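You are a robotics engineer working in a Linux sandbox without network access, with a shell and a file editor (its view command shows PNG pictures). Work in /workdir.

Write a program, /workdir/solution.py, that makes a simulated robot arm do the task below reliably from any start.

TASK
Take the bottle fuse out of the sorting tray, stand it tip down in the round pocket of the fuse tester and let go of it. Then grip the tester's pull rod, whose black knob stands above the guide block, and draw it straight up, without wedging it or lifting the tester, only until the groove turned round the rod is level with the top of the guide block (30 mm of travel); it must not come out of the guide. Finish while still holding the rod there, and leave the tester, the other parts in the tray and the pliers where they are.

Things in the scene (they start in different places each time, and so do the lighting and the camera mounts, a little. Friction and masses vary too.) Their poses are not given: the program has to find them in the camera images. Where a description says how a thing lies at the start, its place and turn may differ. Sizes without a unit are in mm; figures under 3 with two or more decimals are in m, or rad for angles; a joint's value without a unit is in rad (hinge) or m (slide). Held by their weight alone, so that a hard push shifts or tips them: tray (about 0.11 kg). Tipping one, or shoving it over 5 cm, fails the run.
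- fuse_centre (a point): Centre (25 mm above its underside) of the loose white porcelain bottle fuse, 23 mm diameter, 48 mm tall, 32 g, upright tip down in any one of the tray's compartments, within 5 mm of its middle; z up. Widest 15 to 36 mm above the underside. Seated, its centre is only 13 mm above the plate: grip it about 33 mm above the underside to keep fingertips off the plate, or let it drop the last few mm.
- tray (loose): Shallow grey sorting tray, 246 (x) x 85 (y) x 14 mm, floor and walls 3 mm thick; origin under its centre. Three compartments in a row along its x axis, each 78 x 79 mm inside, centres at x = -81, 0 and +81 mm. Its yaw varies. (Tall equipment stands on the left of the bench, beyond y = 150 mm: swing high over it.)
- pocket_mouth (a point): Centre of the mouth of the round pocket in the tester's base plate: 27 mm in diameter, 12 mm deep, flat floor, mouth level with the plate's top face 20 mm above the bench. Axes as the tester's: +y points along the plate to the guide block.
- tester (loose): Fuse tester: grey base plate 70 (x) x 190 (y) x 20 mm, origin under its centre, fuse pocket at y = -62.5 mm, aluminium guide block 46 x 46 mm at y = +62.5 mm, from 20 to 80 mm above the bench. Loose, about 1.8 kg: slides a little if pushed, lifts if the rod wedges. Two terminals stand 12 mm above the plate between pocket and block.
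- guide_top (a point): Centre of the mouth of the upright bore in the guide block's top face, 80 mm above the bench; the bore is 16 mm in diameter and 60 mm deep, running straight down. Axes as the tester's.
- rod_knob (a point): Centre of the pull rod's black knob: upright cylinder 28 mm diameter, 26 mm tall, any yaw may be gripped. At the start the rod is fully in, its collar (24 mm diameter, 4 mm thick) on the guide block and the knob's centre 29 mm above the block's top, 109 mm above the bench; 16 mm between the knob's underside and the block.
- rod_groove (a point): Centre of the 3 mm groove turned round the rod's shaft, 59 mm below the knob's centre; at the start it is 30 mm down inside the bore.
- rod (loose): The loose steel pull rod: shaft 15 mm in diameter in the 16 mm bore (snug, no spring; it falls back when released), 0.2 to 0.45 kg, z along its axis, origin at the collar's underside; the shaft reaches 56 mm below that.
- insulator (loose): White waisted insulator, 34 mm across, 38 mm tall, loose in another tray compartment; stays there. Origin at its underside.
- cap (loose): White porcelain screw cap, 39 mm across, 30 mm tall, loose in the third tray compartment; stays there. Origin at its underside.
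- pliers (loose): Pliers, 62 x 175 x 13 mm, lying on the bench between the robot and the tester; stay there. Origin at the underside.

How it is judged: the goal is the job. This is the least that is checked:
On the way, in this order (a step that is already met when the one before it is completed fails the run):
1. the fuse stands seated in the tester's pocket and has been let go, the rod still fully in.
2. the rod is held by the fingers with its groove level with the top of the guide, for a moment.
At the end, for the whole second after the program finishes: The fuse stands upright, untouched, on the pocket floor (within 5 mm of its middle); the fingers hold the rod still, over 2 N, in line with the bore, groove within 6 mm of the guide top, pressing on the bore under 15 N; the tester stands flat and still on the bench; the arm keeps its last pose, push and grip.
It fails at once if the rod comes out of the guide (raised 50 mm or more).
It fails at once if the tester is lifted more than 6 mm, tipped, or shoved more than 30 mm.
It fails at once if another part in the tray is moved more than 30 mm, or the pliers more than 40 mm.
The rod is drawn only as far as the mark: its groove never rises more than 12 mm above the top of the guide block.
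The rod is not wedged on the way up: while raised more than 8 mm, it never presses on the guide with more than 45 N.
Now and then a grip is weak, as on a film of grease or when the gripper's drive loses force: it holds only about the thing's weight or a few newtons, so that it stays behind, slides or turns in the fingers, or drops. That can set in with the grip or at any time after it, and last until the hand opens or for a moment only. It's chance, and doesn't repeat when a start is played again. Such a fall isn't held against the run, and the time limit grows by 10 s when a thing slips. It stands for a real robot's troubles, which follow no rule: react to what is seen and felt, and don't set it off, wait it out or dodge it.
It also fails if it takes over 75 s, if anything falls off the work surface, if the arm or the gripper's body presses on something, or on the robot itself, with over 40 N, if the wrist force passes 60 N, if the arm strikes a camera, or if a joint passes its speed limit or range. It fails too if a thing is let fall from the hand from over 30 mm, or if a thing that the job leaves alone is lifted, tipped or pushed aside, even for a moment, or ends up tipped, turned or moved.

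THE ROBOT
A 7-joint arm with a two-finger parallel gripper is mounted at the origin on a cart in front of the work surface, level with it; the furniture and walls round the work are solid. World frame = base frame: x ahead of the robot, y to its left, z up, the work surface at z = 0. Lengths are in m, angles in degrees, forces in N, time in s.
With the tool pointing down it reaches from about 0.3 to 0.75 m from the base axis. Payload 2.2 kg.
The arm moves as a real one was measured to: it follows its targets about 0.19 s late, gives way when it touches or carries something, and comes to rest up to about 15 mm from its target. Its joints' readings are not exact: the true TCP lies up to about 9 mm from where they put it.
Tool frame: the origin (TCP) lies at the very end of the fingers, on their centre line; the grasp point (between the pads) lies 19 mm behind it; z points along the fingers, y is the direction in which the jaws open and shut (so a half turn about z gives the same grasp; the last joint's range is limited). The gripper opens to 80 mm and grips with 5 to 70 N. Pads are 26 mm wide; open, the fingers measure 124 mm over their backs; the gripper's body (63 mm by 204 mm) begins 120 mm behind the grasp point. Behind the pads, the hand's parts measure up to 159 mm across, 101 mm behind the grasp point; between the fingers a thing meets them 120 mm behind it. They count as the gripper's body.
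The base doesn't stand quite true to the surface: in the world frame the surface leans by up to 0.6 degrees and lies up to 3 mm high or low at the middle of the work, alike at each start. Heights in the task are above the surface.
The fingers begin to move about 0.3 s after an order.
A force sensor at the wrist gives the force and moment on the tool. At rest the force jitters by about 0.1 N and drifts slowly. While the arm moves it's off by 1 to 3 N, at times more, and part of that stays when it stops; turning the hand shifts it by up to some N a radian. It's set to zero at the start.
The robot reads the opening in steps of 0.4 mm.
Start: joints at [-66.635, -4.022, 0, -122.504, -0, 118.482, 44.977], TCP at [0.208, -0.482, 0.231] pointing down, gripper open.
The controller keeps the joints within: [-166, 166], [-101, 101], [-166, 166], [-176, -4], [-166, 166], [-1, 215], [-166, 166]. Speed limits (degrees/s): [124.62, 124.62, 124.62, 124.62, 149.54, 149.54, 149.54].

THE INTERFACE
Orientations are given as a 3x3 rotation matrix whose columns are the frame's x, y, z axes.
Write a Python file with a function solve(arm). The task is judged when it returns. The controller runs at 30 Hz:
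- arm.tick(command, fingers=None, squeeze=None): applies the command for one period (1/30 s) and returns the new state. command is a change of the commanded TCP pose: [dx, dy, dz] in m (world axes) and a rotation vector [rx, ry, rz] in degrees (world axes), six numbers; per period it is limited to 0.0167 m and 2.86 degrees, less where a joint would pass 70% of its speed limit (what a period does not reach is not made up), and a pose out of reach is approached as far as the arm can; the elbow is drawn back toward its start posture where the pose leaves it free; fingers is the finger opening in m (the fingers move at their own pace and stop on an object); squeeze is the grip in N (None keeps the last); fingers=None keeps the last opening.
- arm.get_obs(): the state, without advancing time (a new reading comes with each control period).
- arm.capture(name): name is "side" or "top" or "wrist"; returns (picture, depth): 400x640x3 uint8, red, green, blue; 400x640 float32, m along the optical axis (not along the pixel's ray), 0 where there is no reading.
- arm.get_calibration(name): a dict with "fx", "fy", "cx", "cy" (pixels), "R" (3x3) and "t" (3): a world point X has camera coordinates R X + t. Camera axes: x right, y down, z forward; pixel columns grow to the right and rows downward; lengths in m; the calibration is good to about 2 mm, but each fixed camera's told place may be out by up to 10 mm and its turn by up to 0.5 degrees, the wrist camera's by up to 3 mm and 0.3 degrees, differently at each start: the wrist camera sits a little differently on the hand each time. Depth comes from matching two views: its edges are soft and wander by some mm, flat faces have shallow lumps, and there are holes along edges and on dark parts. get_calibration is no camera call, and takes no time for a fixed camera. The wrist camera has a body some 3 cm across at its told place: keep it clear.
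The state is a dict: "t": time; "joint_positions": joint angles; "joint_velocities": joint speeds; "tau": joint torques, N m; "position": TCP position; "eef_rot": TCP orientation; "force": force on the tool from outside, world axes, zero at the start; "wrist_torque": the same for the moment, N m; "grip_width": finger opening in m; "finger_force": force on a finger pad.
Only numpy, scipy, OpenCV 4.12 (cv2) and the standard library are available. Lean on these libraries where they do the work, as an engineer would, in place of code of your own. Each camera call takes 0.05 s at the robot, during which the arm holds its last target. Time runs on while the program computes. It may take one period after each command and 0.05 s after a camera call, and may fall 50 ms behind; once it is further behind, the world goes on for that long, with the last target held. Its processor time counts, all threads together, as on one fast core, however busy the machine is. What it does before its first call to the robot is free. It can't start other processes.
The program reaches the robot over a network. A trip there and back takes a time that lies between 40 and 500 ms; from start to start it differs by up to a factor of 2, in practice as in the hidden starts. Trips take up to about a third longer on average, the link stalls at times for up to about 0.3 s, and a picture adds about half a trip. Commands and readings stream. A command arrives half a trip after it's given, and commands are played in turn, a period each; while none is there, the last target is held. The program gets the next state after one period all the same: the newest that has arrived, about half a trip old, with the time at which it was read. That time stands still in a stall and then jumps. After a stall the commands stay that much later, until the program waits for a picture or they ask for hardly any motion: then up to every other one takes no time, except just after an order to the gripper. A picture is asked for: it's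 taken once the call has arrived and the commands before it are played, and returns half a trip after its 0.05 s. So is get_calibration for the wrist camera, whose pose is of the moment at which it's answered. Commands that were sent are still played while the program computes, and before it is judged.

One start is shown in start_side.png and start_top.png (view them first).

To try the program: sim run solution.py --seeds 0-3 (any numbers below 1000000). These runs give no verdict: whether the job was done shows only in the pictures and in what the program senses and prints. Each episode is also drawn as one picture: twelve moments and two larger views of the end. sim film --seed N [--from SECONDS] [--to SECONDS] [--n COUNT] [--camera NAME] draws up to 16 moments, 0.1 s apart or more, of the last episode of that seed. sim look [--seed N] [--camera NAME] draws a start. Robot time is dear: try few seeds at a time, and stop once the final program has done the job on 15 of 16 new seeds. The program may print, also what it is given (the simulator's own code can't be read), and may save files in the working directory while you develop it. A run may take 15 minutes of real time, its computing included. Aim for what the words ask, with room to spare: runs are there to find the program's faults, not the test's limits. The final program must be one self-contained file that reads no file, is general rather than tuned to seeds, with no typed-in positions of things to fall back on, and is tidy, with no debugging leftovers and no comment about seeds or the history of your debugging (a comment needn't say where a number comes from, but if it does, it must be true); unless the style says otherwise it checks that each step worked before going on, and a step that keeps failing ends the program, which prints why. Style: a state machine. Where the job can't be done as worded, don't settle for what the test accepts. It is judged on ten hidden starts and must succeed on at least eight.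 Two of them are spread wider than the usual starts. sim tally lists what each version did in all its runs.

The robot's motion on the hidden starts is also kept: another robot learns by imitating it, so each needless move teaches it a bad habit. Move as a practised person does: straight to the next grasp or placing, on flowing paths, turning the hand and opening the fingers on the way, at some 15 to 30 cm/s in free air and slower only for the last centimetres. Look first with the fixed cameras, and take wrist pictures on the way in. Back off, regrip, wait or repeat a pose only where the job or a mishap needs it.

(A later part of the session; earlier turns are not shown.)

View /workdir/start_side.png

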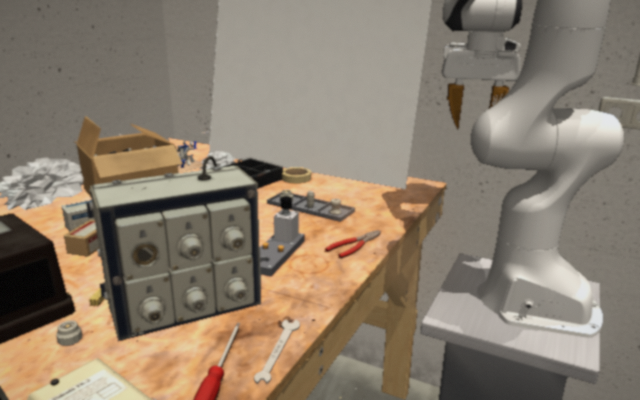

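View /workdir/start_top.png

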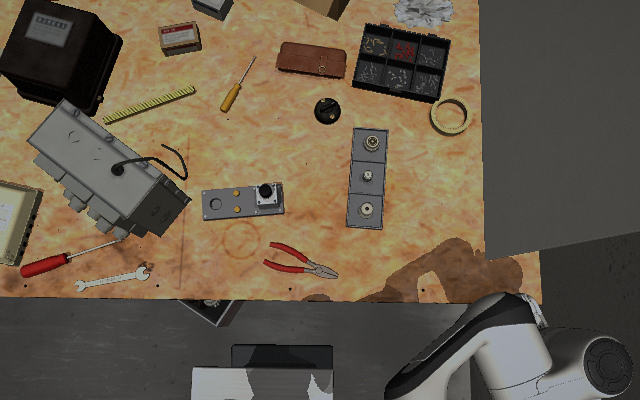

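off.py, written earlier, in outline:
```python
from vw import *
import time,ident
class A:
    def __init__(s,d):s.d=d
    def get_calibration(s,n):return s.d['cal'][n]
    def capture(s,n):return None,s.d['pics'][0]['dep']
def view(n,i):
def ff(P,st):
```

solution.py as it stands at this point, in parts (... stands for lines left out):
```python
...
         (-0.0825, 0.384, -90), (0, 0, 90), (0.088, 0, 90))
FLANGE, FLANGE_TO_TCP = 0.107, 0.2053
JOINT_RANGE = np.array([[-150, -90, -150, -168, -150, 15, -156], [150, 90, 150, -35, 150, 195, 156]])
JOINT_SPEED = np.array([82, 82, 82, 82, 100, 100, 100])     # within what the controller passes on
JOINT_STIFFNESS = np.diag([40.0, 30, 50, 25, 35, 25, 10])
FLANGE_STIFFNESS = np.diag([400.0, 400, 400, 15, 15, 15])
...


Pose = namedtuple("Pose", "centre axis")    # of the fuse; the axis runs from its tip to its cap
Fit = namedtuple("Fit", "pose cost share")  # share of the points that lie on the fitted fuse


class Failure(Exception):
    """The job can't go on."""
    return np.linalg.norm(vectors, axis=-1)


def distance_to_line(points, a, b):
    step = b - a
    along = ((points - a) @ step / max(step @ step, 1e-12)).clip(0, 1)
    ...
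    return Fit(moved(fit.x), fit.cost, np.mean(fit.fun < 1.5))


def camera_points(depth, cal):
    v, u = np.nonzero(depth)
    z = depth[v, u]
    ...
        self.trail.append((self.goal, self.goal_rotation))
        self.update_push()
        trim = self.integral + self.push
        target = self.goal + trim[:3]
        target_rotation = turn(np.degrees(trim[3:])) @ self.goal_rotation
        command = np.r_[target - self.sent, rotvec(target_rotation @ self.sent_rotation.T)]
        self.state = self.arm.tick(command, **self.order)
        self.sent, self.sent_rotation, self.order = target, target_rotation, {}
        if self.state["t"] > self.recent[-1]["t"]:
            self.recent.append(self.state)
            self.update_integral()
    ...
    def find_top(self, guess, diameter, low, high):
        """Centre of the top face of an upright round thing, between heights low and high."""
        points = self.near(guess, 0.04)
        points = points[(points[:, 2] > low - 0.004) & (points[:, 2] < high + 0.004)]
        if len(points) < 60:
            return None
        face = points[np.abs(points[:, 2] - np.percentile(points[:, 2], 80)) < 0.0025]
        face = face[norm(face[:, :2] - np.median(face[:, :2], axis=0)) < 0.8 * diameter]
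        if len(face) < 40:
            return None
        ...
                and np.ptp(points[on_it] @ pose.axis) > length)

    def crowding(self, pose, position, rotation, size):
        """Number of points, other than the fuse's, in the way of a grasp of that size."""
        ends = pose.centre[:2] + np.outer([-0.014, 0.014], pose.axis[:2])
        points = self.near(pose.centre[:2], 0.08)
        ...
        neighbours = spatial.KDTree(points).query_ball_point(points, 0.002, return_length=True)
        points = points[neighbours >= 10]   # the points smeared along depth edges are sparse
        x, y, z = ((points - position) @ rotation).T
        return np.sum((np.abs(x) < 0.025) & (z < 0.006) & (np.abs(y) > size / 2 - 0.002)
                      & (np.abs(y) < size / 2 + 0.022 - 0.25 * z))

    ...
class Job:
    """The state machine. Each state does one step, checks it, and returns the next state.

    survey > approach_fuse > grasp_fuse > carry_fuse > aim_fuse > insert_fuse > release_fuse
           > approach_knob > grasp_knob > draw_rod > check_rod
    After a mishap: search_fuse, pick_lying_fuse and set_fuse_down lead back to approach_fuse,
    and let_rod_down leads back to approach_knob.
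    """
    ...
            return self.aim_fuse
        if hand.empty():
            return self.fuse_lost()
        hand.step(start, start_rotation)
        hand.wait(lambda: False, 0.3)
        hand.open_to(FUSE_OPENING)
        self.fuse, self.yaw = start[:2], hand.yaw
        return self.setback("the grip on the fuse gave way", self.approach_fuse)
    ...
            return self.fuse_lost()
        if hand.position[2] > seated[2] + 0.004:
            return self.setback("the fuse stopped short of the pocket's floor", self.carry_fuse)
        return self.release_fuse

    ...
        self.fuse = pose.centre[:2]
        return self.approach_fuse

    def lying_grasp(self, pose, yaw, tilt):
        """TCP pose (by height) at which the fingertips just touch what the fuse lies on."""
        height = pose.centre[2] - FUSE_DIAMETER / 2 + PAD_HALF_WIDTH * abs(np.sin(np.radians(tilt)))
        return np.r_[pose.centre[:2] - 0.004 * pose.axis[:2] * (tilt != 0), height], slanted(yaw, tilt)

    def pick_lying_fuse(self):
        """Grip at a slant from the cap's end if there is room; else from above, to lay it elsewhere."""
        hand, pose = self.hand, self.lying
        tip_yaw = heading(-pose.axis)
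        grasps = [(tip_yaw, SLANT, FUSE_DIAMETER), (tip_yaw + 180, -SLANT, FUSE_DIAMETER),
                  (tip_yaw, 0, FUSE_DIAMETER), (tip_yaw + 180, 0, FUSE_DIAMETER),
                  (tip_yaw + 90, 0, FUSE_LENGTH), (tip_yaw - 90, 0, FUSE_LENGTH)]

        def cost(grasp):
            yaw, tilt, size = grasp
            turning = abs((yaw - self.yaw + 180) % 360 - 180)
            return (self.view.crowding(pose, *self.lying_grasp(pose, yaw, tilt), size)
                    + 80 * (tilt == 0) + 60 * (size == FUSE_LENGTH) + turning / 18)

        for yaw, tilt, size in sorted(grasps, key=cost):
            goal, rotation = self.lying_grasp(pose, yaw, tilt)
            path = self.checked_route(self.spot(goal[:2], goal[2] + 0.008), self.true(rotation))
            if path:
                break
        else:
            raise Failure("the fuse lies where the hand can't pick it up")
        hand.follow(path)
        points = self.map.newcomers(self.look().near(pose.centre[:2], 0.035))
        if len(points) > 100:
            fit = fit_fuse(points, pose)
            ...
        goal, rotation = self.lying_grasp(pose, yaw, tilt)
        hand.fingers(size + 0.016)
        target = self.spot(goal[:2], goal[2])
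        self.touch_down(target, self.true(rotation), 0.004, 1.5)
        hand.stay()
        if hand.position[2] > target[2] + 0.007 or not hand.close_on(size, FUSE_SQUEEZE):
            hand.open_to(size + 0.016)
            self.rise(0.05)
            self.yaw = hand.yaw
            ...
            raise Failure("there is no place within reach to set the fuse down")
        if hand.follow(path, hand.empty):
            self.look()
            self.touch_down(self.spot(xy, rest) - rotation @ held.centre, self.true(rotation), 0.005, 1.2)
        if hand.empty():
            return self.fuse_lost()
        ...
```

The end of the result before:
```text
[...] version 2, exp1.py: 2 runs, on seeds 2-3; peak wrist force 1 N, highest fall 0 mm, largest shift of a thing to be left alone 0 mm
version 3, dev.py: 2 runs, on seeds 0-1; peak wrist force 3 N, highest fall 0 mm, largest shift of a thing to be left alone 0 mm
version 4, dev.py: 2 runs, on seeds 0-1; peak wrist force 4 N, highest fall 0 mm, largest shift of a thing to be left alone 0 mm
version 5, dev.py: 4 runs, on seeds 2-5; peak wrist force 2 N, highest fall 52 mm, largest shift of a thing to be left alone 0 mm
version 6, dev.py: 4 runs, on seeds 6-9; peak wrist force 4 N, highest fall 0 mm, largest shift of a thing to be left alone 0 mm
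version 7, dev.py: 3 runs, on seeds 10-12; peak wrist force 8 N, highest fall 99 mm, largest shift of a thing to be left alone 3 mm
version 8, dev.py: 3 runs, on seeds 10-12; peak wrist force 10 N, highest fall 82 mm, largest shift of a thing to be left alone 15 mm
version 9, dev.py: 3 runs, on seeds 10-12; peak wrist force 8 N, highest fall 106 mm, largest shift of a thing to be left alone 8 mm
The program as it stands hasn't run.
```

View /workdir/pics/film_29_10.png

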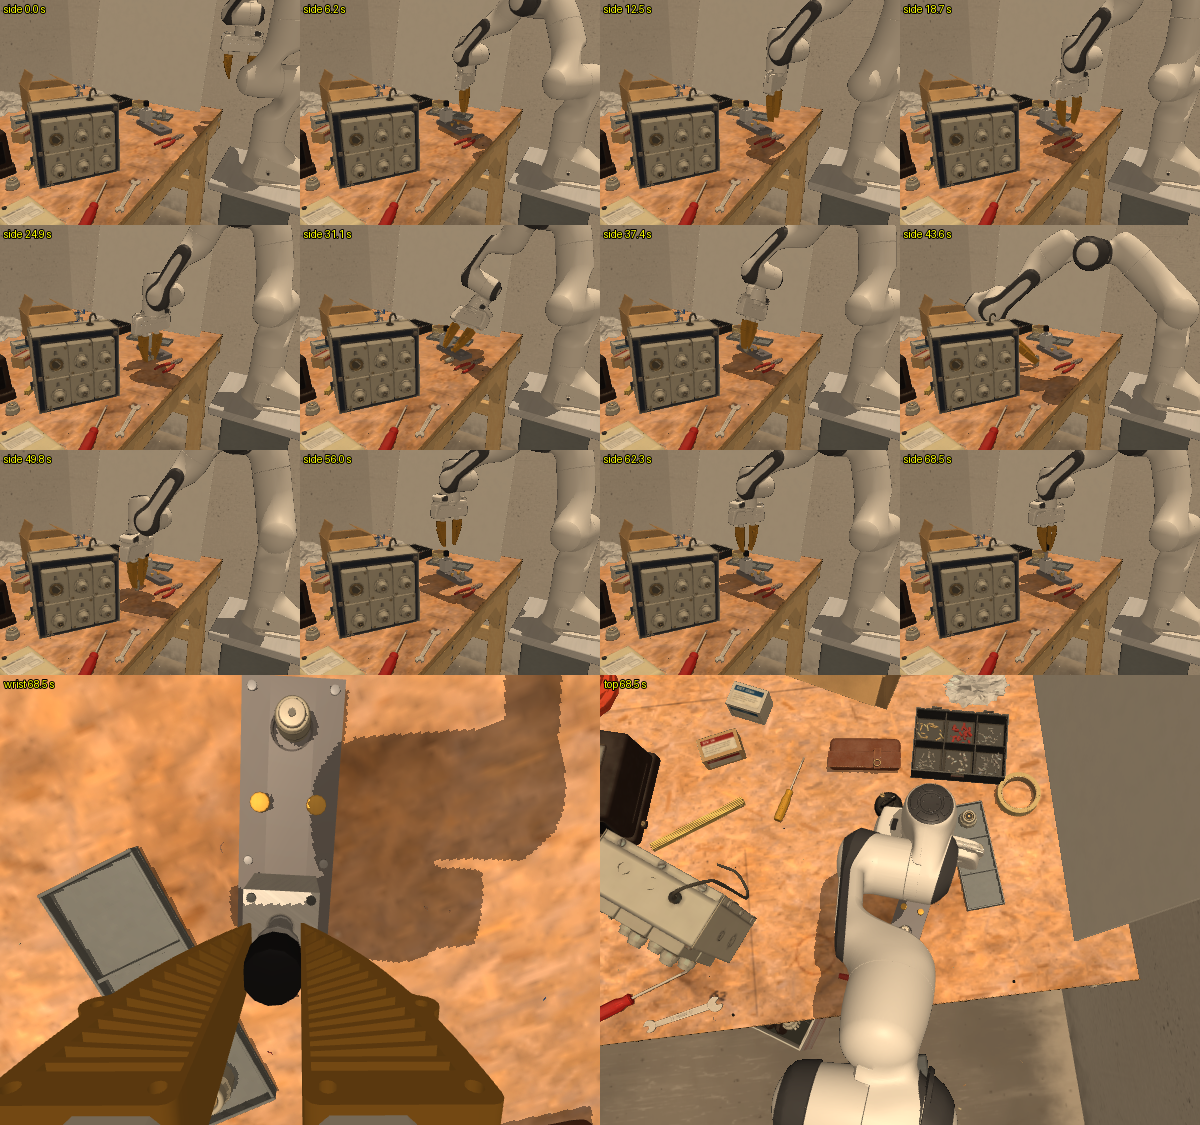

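```bash
cd /workdir; sim film --seed 10 --from 6.6 --to 21.6 --n 16 --camera wrist
```

View /workdir/pics/part_5_10.png

```text
picture: /workdir/pics/part_5_10.png
```

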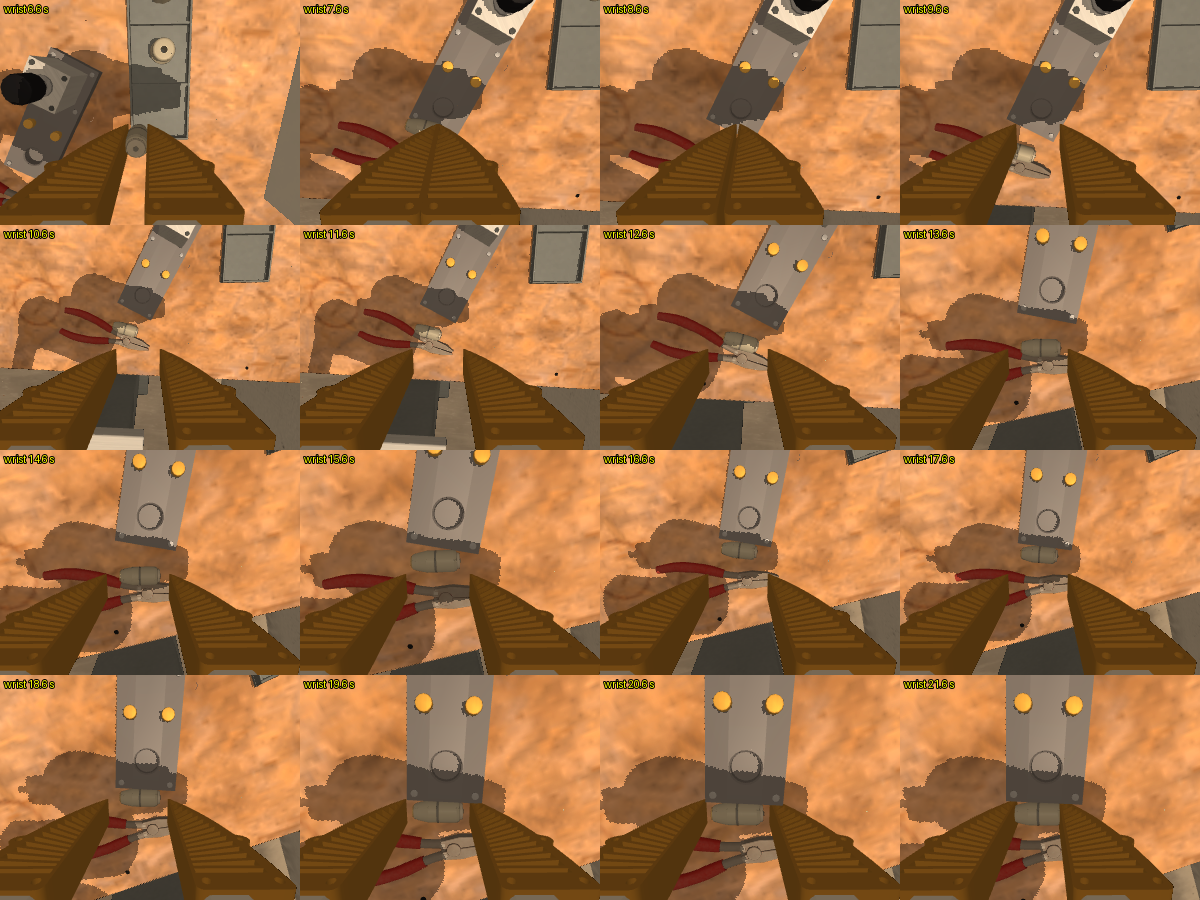

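```bash
cd /workdir; python3 - <<'E'
s=open('solution.py').read()
def rep(a,b):
    global s
    assert s.count(a)==1,(s.count(a),a)
    s=s.replace(a,b)
def between(a,b,new):
    global s
    i=s.index(a);j=s.index(b,i);s=s[:i]+new+s[j:]
between("        target = self.goal + trim[:3]","        if self.state[\"t\"] >",'''        shift = capped(self.goal + trim[:3] - self.sent, 0.012)
        spin = capped(rotvec(turn(np.degrees(trim[3:])) @ self.goal_rotation @ self.sent_rotation.T), 2.7)
        self.state = self.arm.tick(np.r_[shift, spin], **self.order)
        self.sent, self.sent_rotation, self.order = self.sent + shift, turn(spin) @ self.sent_rotation, {}
''')
rep("def distance_to_line(",'''def capped(vector, length):
    return vector * length / max(norm(vector), length)


def distance_to_line(''')
rep("[82, 82, 82, 82, 100, 100, 100]","[75, 75, 75, 75, 92, 92, 92]")
between("        points = points[(points[:, 2] > low - 0.004)","        face = face[norm(",'''        levels = np.arange(low, high, 0.0005)
        counts = (np.abs(points[:, 2] - levels[:, None]) < 0.0015).sum(1)
        if counts.max() < 40:
            return None
        face = points[np.abs(points[:, 2] - levels[counts.argmax()]) < 0.0025]
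''')
rep("        hand.wait(lambda: False, 0.3)\n","        hand.wait(lambda: hand.state[\"t\"] > noticed + 0.3, 0.6)\n")
rep("        hand.step(start, start_rotation)\n","        noticed = hand.state[\"t\"]\n        hand.step(start, start_rotation)    # put the fuse back before letting go of it\n")
rep("self.true(rotation), 0.004, 1.5)","self.true(rotation), 0.003, 2.5)")
rep("self.true(rotation), 0.005, 1.2)","self.true(rotation), 0.005, 2.0)")
between("        return np.sum((np.abs(x) < 0.025)","\n\n# ----",'''        in_line = (z < 0.006) & (np.abs(y) > size / 2 - 0.002) & (np.abs(y) < size / 2 + 0.022 - 0.25 * z)
        return np.interp(np.abs(x[in_line]), [PAD_HALF_WIDTH, 0.025], [2, 0]).sum()
''')
rep('''"""Number of points, other than the fuse's, in the way of a grasp of that size."""''','''"""Weighted count of the points, other than the fuse's, in the way of a grip of that size."""''')
between("    def lying_grasp(","        hand.follow(path)\n",'''    def pick_lying_fuse(self):
        """Grip at a slant from the cap's end if there is room; else from above, to lay it elsewhere."""
        hand, pose = self.hand, self.lying

        def cost(grip):
            turning = abs((grip.yaw - self.yaw + 180) % 360 - 180)
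            return (self.view.crowding(pose, *grip_pose(pose, grip), grip.size) + turning / 18
                    + 80 * (grip.tilt == 0) + 60 * (grip.size == FUSE_LENGTH) + 3000 * abs(grip.slide))

        for grip in sorted(lying_grips(pose), key=cost):
            goal, rotation = grip_pose(pose, grip)
            path = self.checked_route(self.spot(goal[:2], goal[2] + 0.008), self.true(rotation))
            if path:
                break
        else:
            raise Failure("the fuse lies where the hand can't pick it up")
''')
rep("self.lying_grasp(pose, yaw, tilt)\n        hand.fingers(size + 0.016)","grip_pose(pose, grip)\n        hand.fingers(grip.size + 0.016)")
rep("hand.close_on(size, FUSE_SQUEEZE)","hand.close_on(grip.size, FUSE_SQUEEZE)")
rep("hand.open_to(size + 0.016)","hand.open_to(grip.size + 0.016)")
rep("def camera_points(",'''def lying_grips(pose):
    """The ways to grip a lying fuse: slanted, or from above across it or by its ends."""
    tip_yaw = heading(-pose.axis)
    grips = [Grip(tip_yaw, SLANT, 0.0, FUSE_DIAMETER), Grip(tip_yaw + 180, -SLANT, 0.0, FUSE_DIAMETER)]
    for quarter, slide in product(range(4), (0.0, -0.008, 0.008)):
        grips.append(Grip(tip_yaw + 90 * quarter, 0, slide, FUSE_LENGTH if quarter % 2 else FUSE_DIAMETER))
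    return grips


def grip_pose(pose, grip):
    """TCP pose at which the fingertips just touch what the fuse lies on."""
    rotation = slanted(grip.yaw, grip.tilt)
    xy = pose.centre[:2] + grip.slide * rotation[:2, 0] - (0.004 * pose.axis[:2] if grip.tilt else 0)
    height = pose.centre[2] - FUSE_DIAMETER / 2 + PAD_HALF_WIDTH * abs(rotation[2, 0])
    return np.r_[xy, height], rotation


def camera_points(''')
rep("on the fitted fuse\n","on the fitted fuse\nGrip = namedtuple(\"Grip\", \"yaw tilt slide size\")    # slide: along the pads' width\n")
open('solution.py','w').write(s)
E
cat > dbg.py <<'E'
from off import *
import off,glob;off.V=0
import v1
for f in sorted(glob.glob('data/r*.pkl')):
    n=f[5:-4];d=pickle.load(open(f,'rb'));o=[]
    for i,p in enumerate(d['pics']):
        if p['name'] in('approach_knob','check_rod','release_fuse') or i==1:
            v,_,p=view(n,i);k='knob' in p['name'] or 'rod' in p['name']
            a=(.028,.117,.167) if k else (.019,.045,.071)
            t=v.find_top(v.position[:2],*a);P=v.near(t[:2],.02);face=P[abs(P[:,2]-t[2])<.0025]
            seen=2*np.sqrt(cv2.contourArea(cv2.convexHull(1000*v.onto(face,t[2]).astype(np.float32)))/np.pi)
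            o.append('%s %d d%.1f h%.1f'%(p['name'][-4:],len(face),seen,t[2]*1000))
    print(n,*o,sep=' | ')
E
python3 dbg.py; cat solution.py
```

```text
r08136 | fuse 591 d18.5 h50.2 | fuse 986 d18.3 h55.4 | knob 1059 d25.5 h121.7 | _rod 1648 d24.7 h151.9
r10500 | fuse 577 d17.8 h49.9 | fuse 989 d18.5 h55.3 | knob 1108 d25.3 h121.7 | _rod 1747 d24.6 h153.2
r18952 | fuse 598 d18.4 h50.0
r20048 | fuse 556 d18.1 h50.1 | fuse 1027 d18.5 h55.2 | knob 1306 d25.7 h121.7 | _rod 1905 d24.5 h151.1
r28332 | fuse 563 d18.3 h50.1
r29956 | fuse 576 d20.2 h50.3 | fuse 990 d18.3 h55.2 | knob 1123 d25.5 h121.7 | knob 1159 d25.6 h121.7 | _rod 1680 d24.2 h151.0
r31136 | fuse 601 d18.4 h50.2 | fuse 974 d18.5 h55.4 | knob 1106 d25.6 h121.9 | _rod 1775 d24.6 h154.7
r71072 | fuse 537 d17.9 h50.1 | fuse 991 d18.2 h55.0 | knob 1159 d25.3 h121.6 | _rod 1868 d24.8 h152.5
r73620 | fuse 574 d17.7 h50.4 | fuse 985 d18.5 h55.4 | knob 1249 d25.8 h121.9 | _rod 1747 d24.8 h153.4
r81380 | fuse 548 d17.9 h50.1
r83184 | fuse 587 d18.2 h50.2
r83576 | fuse 572 d18.0 h50.2 | fuse 956 d18.1 h55.5 | knob 1192 d25.5 h121.9 | knob 1067 d25.5 h121.8 | _rod 1914 d24.8 h152.6
r98092 | fuse 584 d18.1 h50.0 | fuse 970 d18.4 h55.3 | knob 1120 d25.4 h121.5 | knob 1209 d25.6 h121.5 | _rod 1844 d24.6 h151.7
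"""Stand the bottle fuse in the tester's pocket, then draw the pull rod up to its groove.

The job is a state machine (class Job). The top camera gives the rough layout; one wrist
picture on the way in to each grasp or placing gives the exact place, relative to the fingers.
A fuse that slips is found again and, if it lies on its side, stood up; a rod that slips is
gripped afresh.
Lengths are in m, angles in degrees, forces in N. A "height" is measured from the bench.
"""
from collections import Counter, deque, namedtuple
from itertools import permutations, product

import cv2
import numpy as np
from scipy import ndimage, optimize, spatial
from scipy.spatial.transform import Rotation

DT = 1 / 30
UP = np.array([0.0, 0.0, 1.0])

# The things.
FUSE_LENGTH = 0.048
FUSE_DIAMETER = 0.023
FUSE_CAP_DIAMETER = 0.019
FUSE_OUTLINE = np.array([(-24, 0), (-24, 6.5), (-22, 7.8), (-9, 11), (18, 11), (20, 9),
                         (24, 8.3), (24, 0)]) / 1000    # (along the axis, radius), tip first
TRAY_FLOOR = 0.003
TRAY_PITCH = 0.081
PART_HEIGHTS = (0.033, 0.041, 0.051)    # cap, insulator and fuse, standing in the tray
PLATE_TOP = 0.020
POCKET_FLOOR = 0.008
POCKET_RADIUS = 0.0135
POCKET_TO_KNOB = 0.125
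KNOB_TOP = 0.122
KNOB_DIAMETER = 0.028
ROD_TRAVEL = 0.030
ROD_WEIGHT = 3.2

# How they are handled.
FUSE_GRIP = 0.019       # fingertips above the fuse's underside
KNOB_GRIP = 0.028       # fingertips below the knob's top
TRAVEL_SPEED = 0.19     # mean over a stroke; the peak is half as much again
FUSE_SQUEEZE = 20
KNOB_SQUEEZE = 30
LOOK_OPENING = 0.060
FUSE_OPENING = 0.044
KNOB_OPENING = 0.048
SLANT = 45              # tilt of the hand for picking up a lying fuse
SWINGS = (0, 30, -30, 60, -60, 90, -90, 135, -135)  # changes of yaw tried for setting it down
MAX_TRIES = 4

# The hand, as boxes (x from, x to, half width in y, start behind the fingertips).
HAND_BOXES = ((-0.015, 0.015, 0.045, 0.030), (-0.020, 0.020, 0.080, 0.090), (-0.032, 0.032, 0.102, 0.139),
              (0.045, 0.085, 0.028, 0.165), (-0.075, 0.075, 0.075, 0.230))
PAD_HALF_WIDTH = 0.013
FINGER_FRONT = 0.0115   # tool x of the fingers' ribbed face, as depth shows it
FINGER_GIVE = 0.00015   # the opening reads this much less per newton of grip

# The arm: its links (a, d, alpha), and a spring and friction model fitted to its recorded motion.
LINKS = ((0, 0.333, 0), (0, 0, -90), (0, 0.316, 90), (0.0825, 0, 90),
         (-0.0825, 0.384, -90), (0, 0, 90), (0.088, 0, 90))
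FLANGE, FLANGE_TO_TCP = 0.107, 0.2053
JOINT_RANGE = np.array([[-150, -90, -150, -168, -150, 15, -156], [150, 90, 150, -35, 150, 195, 156]])
JOINT_SPEED = np.array([75, 75, 75, 75, 92, 92, 92])     # within what the controller passes on
JOINT_STIFFNESS = np.diag([40.0, 30, 50, 25, 35, 25, 10])
FLANGE_STIFFNESS = np.diag([400.0, 400, 400, 15, 15, 15])
JOINT_FRICTION = np.array([0.3, 1.15, 0.3, 0.88, 1.2, 0.62, 0.39])
JOINT_BIAS = np.array([0, -0.9, 0, 0.4, 0, 0.08, 0])


Pose = namedtuple("Pose", "centre axis")    # of the fuse; the axis runs from its tip to its cap
Fit = namedtuple("Fit", "pose cost share")  # share of the points that lie on the fitted fuse
Grip = namedtuple("Grip", "yaw tilt slide size")    # slide: along the pads' width


class Failure(Exception):
    """The job can't go on."""


# ---------------------------------------------------------------- geometry

def turn(rotvec):
    return Rotation.from_rotvec(rotvec, degrees=True).as_matrix()


def rotvec(matrix):
    return Rotation.from_matrix(matrix).as_rotvec(degrees=True)


def align(a, b):
    """The smallest rotation that takes direction a to direction b."""
    return Rotation.align_vectors([b], [a])[0].as_matrix()


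def pointing_down(yaw):
    return turn(yaw * UP) @ np.diag([1.0, -1.0, -1.0])


def slanted(yaw, tilt):
    """Hand pointing down and, by tilt, toward its camera's side."""
    return pointing_down(yaw) @ turn([0, tilt, 0])


def angle_between(a, b):
    return np.degrees(np.arccos(np.clip(a @ b, -1, 1)))


def heading(vector):
    return np.degrees(np.arctan2(vector[1], vector[0]))


def lean_and_yaw(position, rotation):
    """The hand's lean from straight down, and its yaw counted without a jump in joint 7's range."""
    lean = align(-UP, rotation[:, 2])
    lowest = heading(position) - 135
    return rotvec(lean), lowest + (heading(lean.T @ rotation[:, 0]) - lowest) % 360


def norm(vectors):
    return np.linalg.norm(vectors, axis=-1)


def capped(vector, length):
    return vector * length / max(norm(vector), length)


def distance_to_line(points, a, b):
    step = b - a
    along = ((points - a) @ step / max(step @ step, 1e-12)).clip(0, 1)
    return norm(points - a - along[:, None] * step)


def ease(u):
    u = np.clip(u, 0, 1)
    return u * u * (3 - 2 * u)


def kinematics(joints):
    """TCP position, TCP orientation, and the Jacobians of the TCP and of the flange."""
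    frame, origin = np.eye(3), np.zeros(3)
    axes, origins = [], []
    twists = turn(np.outer([link[2] for link in LINKS], [1, 0, 0]))
    for (a, d, _), twist, swing in zip(LINKS, twists, turn(np.outer(joints, UP))):
        origin = origin + frame @ twist @ [a, 0, d]
        frame = frame @ twist @ swing
        axes.append(frame[:, 2])
        origins.append(origin)
    flange = origin + FLANGE * frame[:, 2]
    tcp = flange + FLANGE_TO_TCP * frame[:, 2]
    at_tcp, at_flange = (np.c_[np.cross(axes, point - origins), axes].T for point in (tcp, flange))
    return tcp, frame @ turn(-45 * UP), at_tcp, at_flange


def pose_error(goal, goal_rotation, position, rotation):
    return np.r_[goal - position, np.radians(rotvec(goal_rotation @ rotation.T))]


def joint_strain(joints, path):
    """Highest share of a joint's allowed speed along the path; infinite if a range is passed."""
    stride, strain = 4, 0.0
    for goal in zip(path[0][::stride], path[1][::stride]):
        position, rotation, jacobian, _ = kinematics(joints)
        inverse = np.linalg.pinv(jacobian)
        elbow = (np.eye(7) - inverse @ jacobian) @ (-0.02 * stride * joints * [0, 0, 1, 0, 1, 0, 0])
        change = np.degrees(inverse @ pose_error(*goal, position, rotation)) + elbow
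        joints = joints + change
        if np.any(joints != joints.clip(*JOINT_RANGE)):
            return np.inf
        strain = max(strain, np.max(np.abs(change) / (JOINT_SPEED * stride * DT)))
    return strain


def fuse_distance(points, pose):
    """Distance of each point from the fuse's surface."""
    offsets = points - pose.centre
    along = offsets @ pose.axis
    flat = np.c_[along, norm(offsets - along[:, None] * pose.axis)][:, None] - FUSE_OUTLINE[:-1]
    edges = np.diff(FUSE_OUTLINE, axis=0)
    share = ((flat * edges).sum(-1) / (edges * edges).sum(-1)).clip(0, 1)
    return norm(flat - share[..., None] * edges).min(1)


def fit_fuse(points, start):
    """Fit the fuse's shape to the points, from a starting pose."""
    points = points[::len(points) // 400 + 1]
    sideways = np.linalg.svd(start.axis[None])[2][1:]

    def moved(x):
        axis = start.axis + x[3:] @ sideways / 20
        return Pose(start.centre + x[:3] / 1000, axis / norm(axis))

    fit = optimize.least_squares(lambda x: 1000 * fuse_distance(points, moved(x)), np.zeros(5),
                                 loss="cauchy", ftol=1e-3, max_nfev=25)
    return Fit(moved(fit.x), fit.cost, np.mean(fit.fun < 1.5))


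def lying_grips(pose):
    """The ways to grip a lying fuse: slanted, or from above across it or by its ends."""
    tip_yaw = heading(-pose.axis)
    grips = [Grip(tip_yaw, SLANT, 0.0, FUSE_DIAMETER), Grip(tip_yaw + 180, -SLANT, 0.0, FUSE_DIAMETER)]
    for quarter, slide in product(range(4), (0.0, -0.008, 0.008)):
        grips.append(Grip(tip_yaw + 90 * quarter, 0, slide, FUSE_LENGTH if quarter % 2 else FUSE_DIAMETER))
    return grips


def grip_pose(pose, grip):
    """TCP pose at which the fingertips just touch what the fuse lies on."""
    rotation = slanted(grip.yaw, grip.tilt)
    xy = pose.centre[:2] + grip.slide * rotation[:2, 0] - (0.004 * pose.axis[:2] if grip.tilt else 0)
    height = pose.centre[2] - FUSE_DIAMETER / 2 + PAD_HALF_WIDTH * abs(rotation[2, 0])
    return np.r_[xy, height], rotation


def camera_points(depth, cal):
    v, u = np.nonzero(depth)
    z = depth[v, u]
    return np.c_[(u - cal["cx"]) / cal["fx"] * z, (v - cal["cy"]) / cal["fy"] * z, z]


def fit_bench(points):
    """Coefficients of z = a x + b y + c for the largest flat area near z = 0."""
    points = points[np.abs(points[:, 2]) < 0.04][::9]
    if len(points) < 300:
        raise Failure("the bench is not in view")
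    rows = np.c_[points[:, :2], np.ones(len(points))]
    samples = np.random.default_rng(0).integers(len(points), size=(60, 3))
    planes = (np.linalg.pinv(rows[samples]) @ points[samples, 2:])[..., 0]
    planes = planes[norm(planes[:, :2]) < 0.07]
    plane = planes[np.argmax((np.abs(planes @ rows.T - points[:, 2]) < 0.002).sum(1))]
    for tolerance in (0.004, 0.003, 0.002):
        near = np.abs(rows @ plane - points[:, 2]) < tolerance
        plane = np.linalg.lstsq(rows[near], points[near, 2], rcond=None)[0]
    return plane


# ---------------------------------------------------------------- top camera

class Survey:
    """Height map of the bench from the top camera."""

    CELL = 0.003
    LOW = np.array([0.28, -0.66])
    HIGH = np.array([0.85, 0.40])

    def __init__(self, arm):
        cal = arm.get_calibration("top")
        points = (camera_points(arm.capture("top")[1], cal) - cal["t"]) @ cal["R"]
        points = points[np.all((points[:, :2] > self.LOW) & (points[:, :2] < self.HIGH), axis=1)]
        plane = fit_bench(points)
        points[:, 2] -= points[:, :2] @ plane[:2] + plane[2]
        cells = ((points[:, :2] - self.LOW) / self.CELL).astype(int)
        grid = np.full(((self.HIGH - self.LOW) / self.CELL).astype(int) + 1, -1, np.float32)
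        np.maximum.at(grid, tuple(cells.T), points[:, 2].astype(np.float32))
        grid = np.where(grid < -0.5, cv2.dilate(grid, np.ones((3, 3))), grid)
        self.grid = cv2.medianBlur(grid.clip(0), 3)
        self.origin = self.LOW
        coarse = cv2.dilate(self.grid, np.ones((3, 3)))[::4, ::4]
        cells = np.argwhere(coarse > 0.012)
        solid = np.c_[self.place(4 * cells), coarse[tuple(cells.T)]]
        self.solid = solid[(solid[:, 0] > 0.34) | (solid[:, 2] < 0.14)]    # without the arm itself

    def place(self, cells):
        return self.origin + (cells + 0.5) * self.CELL

    def shift(self, offset):
        self.origin = self.origin + offset
        self.solid[:, :2] += offset

    def take_out(self, xy):
        """Erase the fuse from its place in the tray."""
        column, row = np.round((xy - self.origin) / self.CELL - 0.5).astype(int)[::-1]
        cv2.circle(self.grid, (int(column), int(row)), 8, TRAY_FLOOR, -1)
        self.solid = self.solid[norm(self.solid[:, :2] - xy) > 0.028]

    def newcomers(self, points):
        """The points that stand clear above what the map shows there."""
        inside = np.all((points[:, :2] > self.LOW + 0.02) & (points[:, :2] < self.HIGH), axis=1)
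        points = points[inside & (points[:, 2] > 0.010) & (points[:, 2] < 0.075)]
        around = points[:, :2] + 0.005 * np.array([(1, 1), (1, -1), (-1, 1), (-1, -1)])[:, None]
        return points[points[:, 2] > self.height_at(around).max(0) + 0.009]

    def height_at(self, xy):
        cells = np.moveaxis((xy - self.origin) / self.CELL - 0.5, -1, 0)
        return ndimage.map_coordinates(self.grid, cells, order=1)

    def blobs(self, level):
        """(centre, diameter, height) of each thing that rises above level."""
        labels, _ = ndimage.label(self.grid > level)
        for label, box in enumerate(ndimage.find_objects(labels), 1):
            mask = labels[box] == label
            centre = np.argwhere(mask).mean(0) + [box[0].start, box[1].start]
            yield (self.place(centre), 2 * self.CELL * np.sqrt(mask.sum() / np.pi),
                   np.percentile(self.grid[box][mask], 90))

    def find_tester(self):
        """(pocket, knob): the guide block, and the direction in which the plate runs from it."""
        x, y = np.meshgrid(np.arange(-0.048, 0.049, 0.004), np.arange(0.034, 0.171, 0.004))
        model = np.where((np.abs(x) < 0.035) & (y < 0.1575), PLATE_TOP, 0)
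        model[np.hypot(x, y - POCKET_TO_KNOB) < POCKET_RADIUS] = POCKET_FLOOR
        fits = []
        for knob, diameter, height in self.blobs(0.06):
            if 0.035 < diameter < 0.08 and height < 0.14:
                for angle in np.radians(np.arange(0, 360, 2)):
                    along = np.array([np.cos(angle), np.sin(angle)])
                    xy = knob + y[..., None] * along + x[..., None] * [-along[1], along[0]]
                    misfit = np.abs(self.height_at(xy) - model).clip(max=0.02).mean()
                    fits.append((misfit, knob + POCKET_TO_KNOB * along, knob))
        misfit, pocket, knob = min(fits, key=lambda fit: fit[0], default=(1, None, None))
        return (pocket, knob) if misfit < 0.007 else None

    def find_fuse(self, pocket, knob):
        """(fuse, tray yaw): of the three parts in a row, the fuse is the tall thin one."""
        parts = [(xy, diameter, height) for xy, diameter, height in self.blobs(0.022)
                 if 0.014 < diameter < 0.050 and 0.026 < height < 0.062
                 and distance_to_line(xy[None], pocket, knob)[0] > 0.04]

        def misfit(row):
            a, b, c = (part[0] for part in row)
            heights = np.sort([part[2] for part in row])
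            return (abs(norm(a - c) - 2 * TRAY_PITCH) + norm(a + c - 2 * b)
                    + np.abs(heights - PART_HEIGHTS).sum())

        row = min(permutations(parts, 3), key=misfit, default=None)
        if row is None or misfit(row) > 0.06:
            return None
        fuse = max(row, key=lambda part: part[2] - part[1])
< truncated lines 339-794 >
...ical, limit=6.0):
        """Move down to within the tolerances of the goal. False if something is met on the way."""
        hand = self.hand
        rest = hand.force

        def met():
            return hand.force[2] - rest[2] > limit

        if hand.glide(goal, rotation, speed, lambda: met() or hand.empty()):
            hand.wait(lambda: met() or hand.empty() or hand.within(level, vertical), 1.5)
        if met() or hand.empty():
            hand.stay()
            return False
        return True

    def rise(self, distance):
        self.hand.glide(self.hand.goal + distance * UP, self.hand.goal_rotation, 0.15)

    def fuse_lost(self):
        stayed_behind = norm(self.hand.position[:2] - self.fuse) < 0.03
        if not stayed_behind:
            self.fuse = self.hand.position[:2]
        self.hand.open_to(FUSE_OPENING)
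        self.yaw = self.hand.yaw
        return self.setback("the fuse slipped out of the fingers",
                            self.approach_fuse if stayed_behind else self.search_fuse)

    def is_seated(self, top):
        return norm(top[:2] - self.pocket) < 0.006 and abs(top[2] - POCKET_FLOOR - FUSE_LENGTH) < 0.0025

    # The states: the fuse.

    def survey(self):
        self.map = Survey(self.hand.arm)
        tester = self.map.find_tester()
        fuse = tester and self.map.find_fuse(*tester)
        if not fuse:
            return self.setback("the top camera doesn't show both tester and fuse", self.survey)
        self.pocket, self.knob = tester
        self.fuse, self.yaw = fuse
        return self.approach_fuse

    def approach_fuse(self):
        self.hand.fingers(LOOK_OPENING)
        self.yaw = self.pick_yaw(self.fuse, FUSE_GRIP, self.yaw)
        self.travel(self.spot(self.fuse, 0.090), self.upright())
        view = self.look()
        top = view.find_top(self.fuse, FUSE_CAP_DIAMETER, FUSE_LENGTH - 0.003, FUSE_LENGTH + PLATE_TOP + 0.003)
        if self.in_first_place:
            if top is None:
                return self.setback("the wrist camera doesn't show the fuse in the tray", self.approach_fuse)
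            offset = top[:2] - self.fuse    # the top camera's error, as the hand sees it
            self.map.shift(offset)
            self.map.take_out(top[:2])
            self.pocket, self.knob = self.pocket + offset, self.knob + offset
            self.in_first_place = False
        if top is not None:
            self.fuse, self.fuse_top = top[:2], top[2]
            return self.approach_knob if self.is_seated(top) else self.grasp_fuse
        pose = view.find_stray_fuse(self.map)
        if pose is None:
            return self.setback("the fuse is not where it was expected", self.search_fuse)
        self.fuse = pose.centre[:2]
        if angle_between(pose.axis, UP) < 30:
            self.fuse_top = pose.centre[2] + FUSE_LENGTH / 2
            return self.grasp_fuse
        self.lying = pose
        return self.pick_lying_fuse

    def grasp_fuse(self):
        hand = self.hand
        hand.fingers(FUSE_OPENING)
        goal = self.spot(self.fuse, self.fuse_top - FUSE_LENGTH + FUSE_GRIP)
        if not self.descend(goal, self.upright(), 0.075, 0.003, 0.003):
            return self.setback("the fingers met something beside the fuse", self.approach_fuse)
        if not hand.close_on(FUSE_DIAMETER, FUSE_SQUEEZE):
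            hand.open_to(FUSE_OPENING)
            return self.setback("the fingers got no firm hold of the fuse", self.approach_fuse)
        return self.carry_fuse

    def carry_fuse(self):
        """Stop a little short of the pocket, so that the camera sees it past the fuse."""
        hand = self.hand
        start, start_rotation = hand.goal, hand.goal_rotation

        def weak_at_lift_off():
            return hand.grip < FUSE_SQUEEZE / 4 and norm(hand.position - start) < 0.006

        self.yaw = self.pick_yaw(self.pocket, POCKET_FLOOR + FUSE_GRIP, self.yaw)
        goal = self.spot(self.pocket, 0.078) - 0.015 * self.upright()[:, 0]
        if self.travel(goal, self.upright(), FUSE_GRIP, lambda: hand.empty() or weak_at_lift_off()):
            return self.aim_fuse
        if hand.empty():
            return self.fuse_lost()
        noticed = hand.state["t"]
        hand.step(start, start_rotation)    # put the fuse back before letting go of it
        hand.wait(lambda: hand.state["t"] > noticed + 0.3, 0.6)
        hand.open_to(FUSE_OPENING)
        self.fuse, self.yaw = start[:2], hand.yaw
        return self.setback("the grip on the fuse gave way", self.approach_fuse)

    def aim_fuse(self):
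        view = self.look()
        self.held = view.find_held_fuse()
        if self.hand.empty() or (self.held is None and not self.hand.holds(FUSE_DIAMETER, FUSE_SQUEEZE)):
            return self.fuse_lost()
        if self.held is None:
            return self.setback("the wrist camera doesn't show the fuse in the fingers", self.aim_fuse)
        if angle_between(self.held.axis, -UP) > 20:
            return self.setback("the fuse has turned in the fingers", self.set_fuse_down)
        pocket = view.find_pocket(self.pocket)
        if pocket is None:
            self.hand.glide(self.hand.goal - 0.012 * self.upright()[:, 0], self.upright(), 0.1)
            return self.setback("the wrist camera doesn't show the pocket", self.aim_fuse)
        self.knob = self.knob + pocket - self.pocket
        self.pocket = pocket
        return self.insert_fuse

    def insert_fuse(self):
        hand = self.hand
        axis = self.held.axis if angle_between(self.held.axis, -UP) > 7 else -UP
        rotation = pointing_down(self.yaw) @ align(axis, -UP)
        seated = self.spot(self.pocket, POCKET_FLOOR + FUSE_LENGTH / 2) - rotation @ self.held.centre
        self.descend(seated, self.true(rotation), 0.045, 0.002, 0.002, 3.5)
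        if hand.empty():
            return self.fuse_lost()
        if hand.position[2] > seated[2] + 0.004:
            return self.setback("the fuse stopped short of the pocket's floor", self.carry_fuse)
        return self.release_fuse

    def release_fuse(self):
        if not self.hand.open_to(FUSE_OPENING):
            return self.setback("the fingers didn't open", self.release_fuse)
        top = self.look().find_top(self.pocket, FUSE_CAP_DIAMETER, FUSE_LENGTH, FUSE_LENGTH + PLATE_TOP)
        if top is None or not self.is_seated(top):
            self.fuse = self.pocket
            return self.setback("the fuse isn't seated", self.approach_fuse)
        return self.approach_knob

    # The states: the rod.

    def approach_knob(self):
        self.hand.fingers(LOOK_OPENING)
        self.yaw = self.pick_yaw(self.knob, KNOB_TOP - KNOB_GRIP, self.yaw)
        self.travel(self.spot(self.knob, KNOB_TOP + 0.028), self.upright())
        top = self.look().find_top(self.knob, KNOB_DIAMETER, KNOB_TOP - 0.005, KNOB_TOP + 0.005)
        if top is None:
            return self.setback("the wrist camera doesn't show the knob", self.approach_knob)
        self.knob = top[:2]
        return self.grasp_knob

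    def grasp_knob(self):
        hand = self.hand
        hand.fingers(KNOB_OPENING)
        if not self.descend(self.spot(self.knob, KNOB_TOP - KNOB_GRIP), self.upright(), 0.065, 0.002, 0.003):
            return self.setback("the fingers met something beside the knob", self.approach_knob)
        self.rest_force = hand.force
        if not hand.close_on(KNOB_DIAMETER, KNOB_SQUEEZE):
            hand.open_to(KNOB_OPENING)
            return self.setback("the fingers got no firm hold of the knob", self.approach_knob)
        self.rod_start = hand.position[2]
        hand.load = ROD_WEIGHT
        return self.draw_rod

    def draw_rod(self):
        hand = self.hand

        def trouble():
            pull = self.rest_force - hand.force
            if hand.position[2] > self.rod_start + 0.003:
                hand.load += 0.15 * (np.clip(pull[2], 1.5, 5.0) - hand.load)
            return norm(pull) > 12 or not hand.holds(KNOB_DIAMETER, KNOB_SQUEEZE)

        goal = np.r_[self.knob, self.rod_start + ROD_TRAVEL]
        if hand.glide(goal, hand.goal_rotation, 0.03, trouble):
            hand.wait(lambda: trouble() or (hand.within(0.002, 0.002) and hand.speed < 0.005), 3.0)
        if trouble():
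            return self.setback("the rod binds or the grip on it gave way", self.let_rod_down)
        return self.check_rod

    def check_rod(self):
        hand = self.hand
        top = self.look().find_top(self.knob, KNOB_DIAMETER, KNOB_TOP - 0.005, KNOB_TOP + 0.045)
        if top is None:
            return self.setback("the wrist camera doesn't show the raised knob", self.check_rod)
        raised = top[2] - KNOB_TOP
        if hand.position[2] - self.rod_start - raised > 0.0025 or not hand.holds(KNOB_DIAMETER, KNOB_SQUEEZE):
            return self.setback("the rod slid in the fingers", self.let_rod_down)
        if norm((hand.force - self.rest_force)[:2]) > 5:
            return self.setback("the rod presses sideways on its guide", self.let_rod_down)
        if abs(raised - ROD_TRAVEL) > 0.003:
            return self.setback("the groove isn't level with the guide", self.draw_rod)
        print(f"Done: the fuse is seated and the rod is held {1000 * raised:.1f} mm up.")
        return None

    # The states after a mishap.

    def let_rod_down(self):
        """Lower the rod by as much as it is still raised, and let go of it."""
        hand = self.hand
        hand.stay()
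        if hand.width > KNOB_DIAMETER - 0.008:
            top = self.look().find_top(self.knob, KNOB_DIAMETER, KNOB_TOP - 0.005, KNOB_TOP + 0.045)
            raised = hand.position[2] - self.rod_start if top is None else top[2] - KNOB_TOP
            if raised > 0.003:
                self.descend(hand.position - raised * UP, hand.goal_rotation, 0.05, 0.005, 0.003, 8.0)
        hand.load = 0.0
        hand.open_to(KNOB_OPENING)
        return self.approach_knob

    def search_fuse(self):
        """Look down on where the fuse was last known, then behind and beyond that place."""
        self.yaw = self.hand.yaw
        pose = self.look().find_stray_fuse(self.map)
        for ahead in (-0.05, -0.20, 0.08):
            if pose is None:
                xy = self.fuse + ahead * pointing_down(self.yaw)[:2, 0]
                xy = xy * np.clip(norm(xy), 0.36, 0.68) / norm(xy)
                xy[1] = np.clip(xy[1], -0.36, 0.02)
                self.travel(self.spot(xy, 0.19), self.upright())
                pose = self.look().find_stray_fuse(self.map)
        if pose is None:
            return self.setback("the fuse is nowhere to be seen", self.search_fuse)
        self.fuse = pose.centre[:2]
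        return self.approach_fuse

    def pick_lying_fuse(self):
        """Grip at a slant from the cap's end if there is room; else from above, to lay it elsewhere."""
        hand, pose = self.hand, self.lying

        def cost(grip):
            turning = abs((grip.yaw - self.yaw + 180) % 360 - 180)
            return (self.view.crowding(pose, *grip_pose(pose, grip), grip.size) + turning / 18
                    + 80 * (grip.tilt == 0) + 60 * (grip.size == FUSE_LENGTH) + 3000 * abs(grip.slide))

        for grip in sorted(lying_grips(pose), key=cost):
            goal, rotation = grip_pose(pose, grip)
            path = self.checked_route(self.spot(goal[:2], goal[2] + 0.008), self.true(rotation))
            if path:
                break
        else:
            raise Failure("the fuse lies where the hand can't pick it up")
        hand.follow(path)
        points = self.map.newcomers(self.look().near(pose.centre[:2], 0.035))
        if len(points) > 100:
            fit = fit_fuse(points, pose)
            if fit.share > 0.7 and norm(fit.pose.centre - pose.centre) < 0.012:
                pose = Pose(fit.pose.centre, pose.axis)
        goal, rotation = grip_pose(pose, grip)
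        hand.fingers(grip.size + 0.016)
        target = self.spot(goal[:2], goal[2])
        self.touch_down(target, self.true(rotation), 0.003, 2.5)
        hand.stay()
        if hand.position[2] > target[2] + 0.007 or not hand.close_on(grip.size, FUSE_SQUEEZE):
            hand.open_to(grip.size + 0.016)
            self.rise(0.05)
            self.yaw = hand.yaw
            return self.setback("the fingers got no hold of the lying fuse", self.approach_fuse)
        offset = pose.centre - np.r_[hand.position[:2], goal[2]]
        self.held = Pose(rotation.T @ offset, rotation.T @ pose.axis)
        self.rise(0.05)
        return self.set_fuse_down

    def ways_to_stand_fuse(self):
        """(place, hand orientation) for standing the held fuse on the bench, least turning first."""
        spots = self.map.free_spots(self.hand.position[:2])
        for swing, xy in product(SWINGS, spots):
            yield xy, pointing_down(self.hand.yaw + swing) @ align(self.held.axis, -UP)

    def ways_to_lay_fuse(self):
        """(place, hand orientation) for laying the held fuse where a slanted grip can get at it."""
        level_axis = self.held.axis * [1, 1, 0] / norm(self.held.axis[:2])
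        offset = heading(pointing_down(0) @ -level_axis)
        for swing, xy in product(SWINGS, self.map.free_spots(self.hand.position[:2])):
            tip_yaw = self.hand.yaw + swing + offset
            if abs(np.sin(np.radians(tip_yaw - heading(xy)))) < 0.7:
                continue    # a slant toward or away from the base strains the wrist
            slants = (slanted(tip_yaw, SLANT), slanted(tip_yaw + 180, -SLANT))
            if (self.map.highest_along(xy, xy - 0.05 * slants[0][:2, 2]) < 0.03
                    and any(self.checked_route(self.spot(xy, 0.01), self.true(slant)) for slant in slants)):
                yield xy, pointing_down(self.hand.yaw + swing) @ align(self.held.axis, level_axis)

    def set_fuse_down(self):
        """Stand the fuse on the bare bench if the grip allows; else lay it ready for a slanted grip."""
        hand, held = self.hand, self.held
        stand = angle_between(held.axis, -UP) < SLANT + 12
        rest = FUSE_LENGTH / 2 if stand else FUSE_DIAMETER / 2
        for xy, rotation in self.ways_to_stand_fuse() if stand else self.ways_to_lay_fuse():
            goal = self.spot(xy, rest) - rotation @ held.centre
            path = self.checked_route(goal, self.true(rotation), 0.03)
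            if path:
                break
        else:
            raise Failure("there is no place within reach to set the fuse down")
        if hand.follow(path, hand.empty):
            self.look()
            self.touch_down(self.spot(xy, rest) - rotation @ held.centre, self.true(rotation), 0.005, 2.0)
        if hand.empty():
            return self.fuse_lost()
        hand.open_to(min(hand.width + 0.03, 0.08))
        self.rise(0.06)
        self.fuse, self.yaw = xy, hand.yaw
        return self.setback("the fuse was set down to be gripped anew", self.approach_fuse)


def solve(arm):
    try:
        Job(arm).run()
    except Failure as failure:
        print(f"Stopped: {failure}")
```

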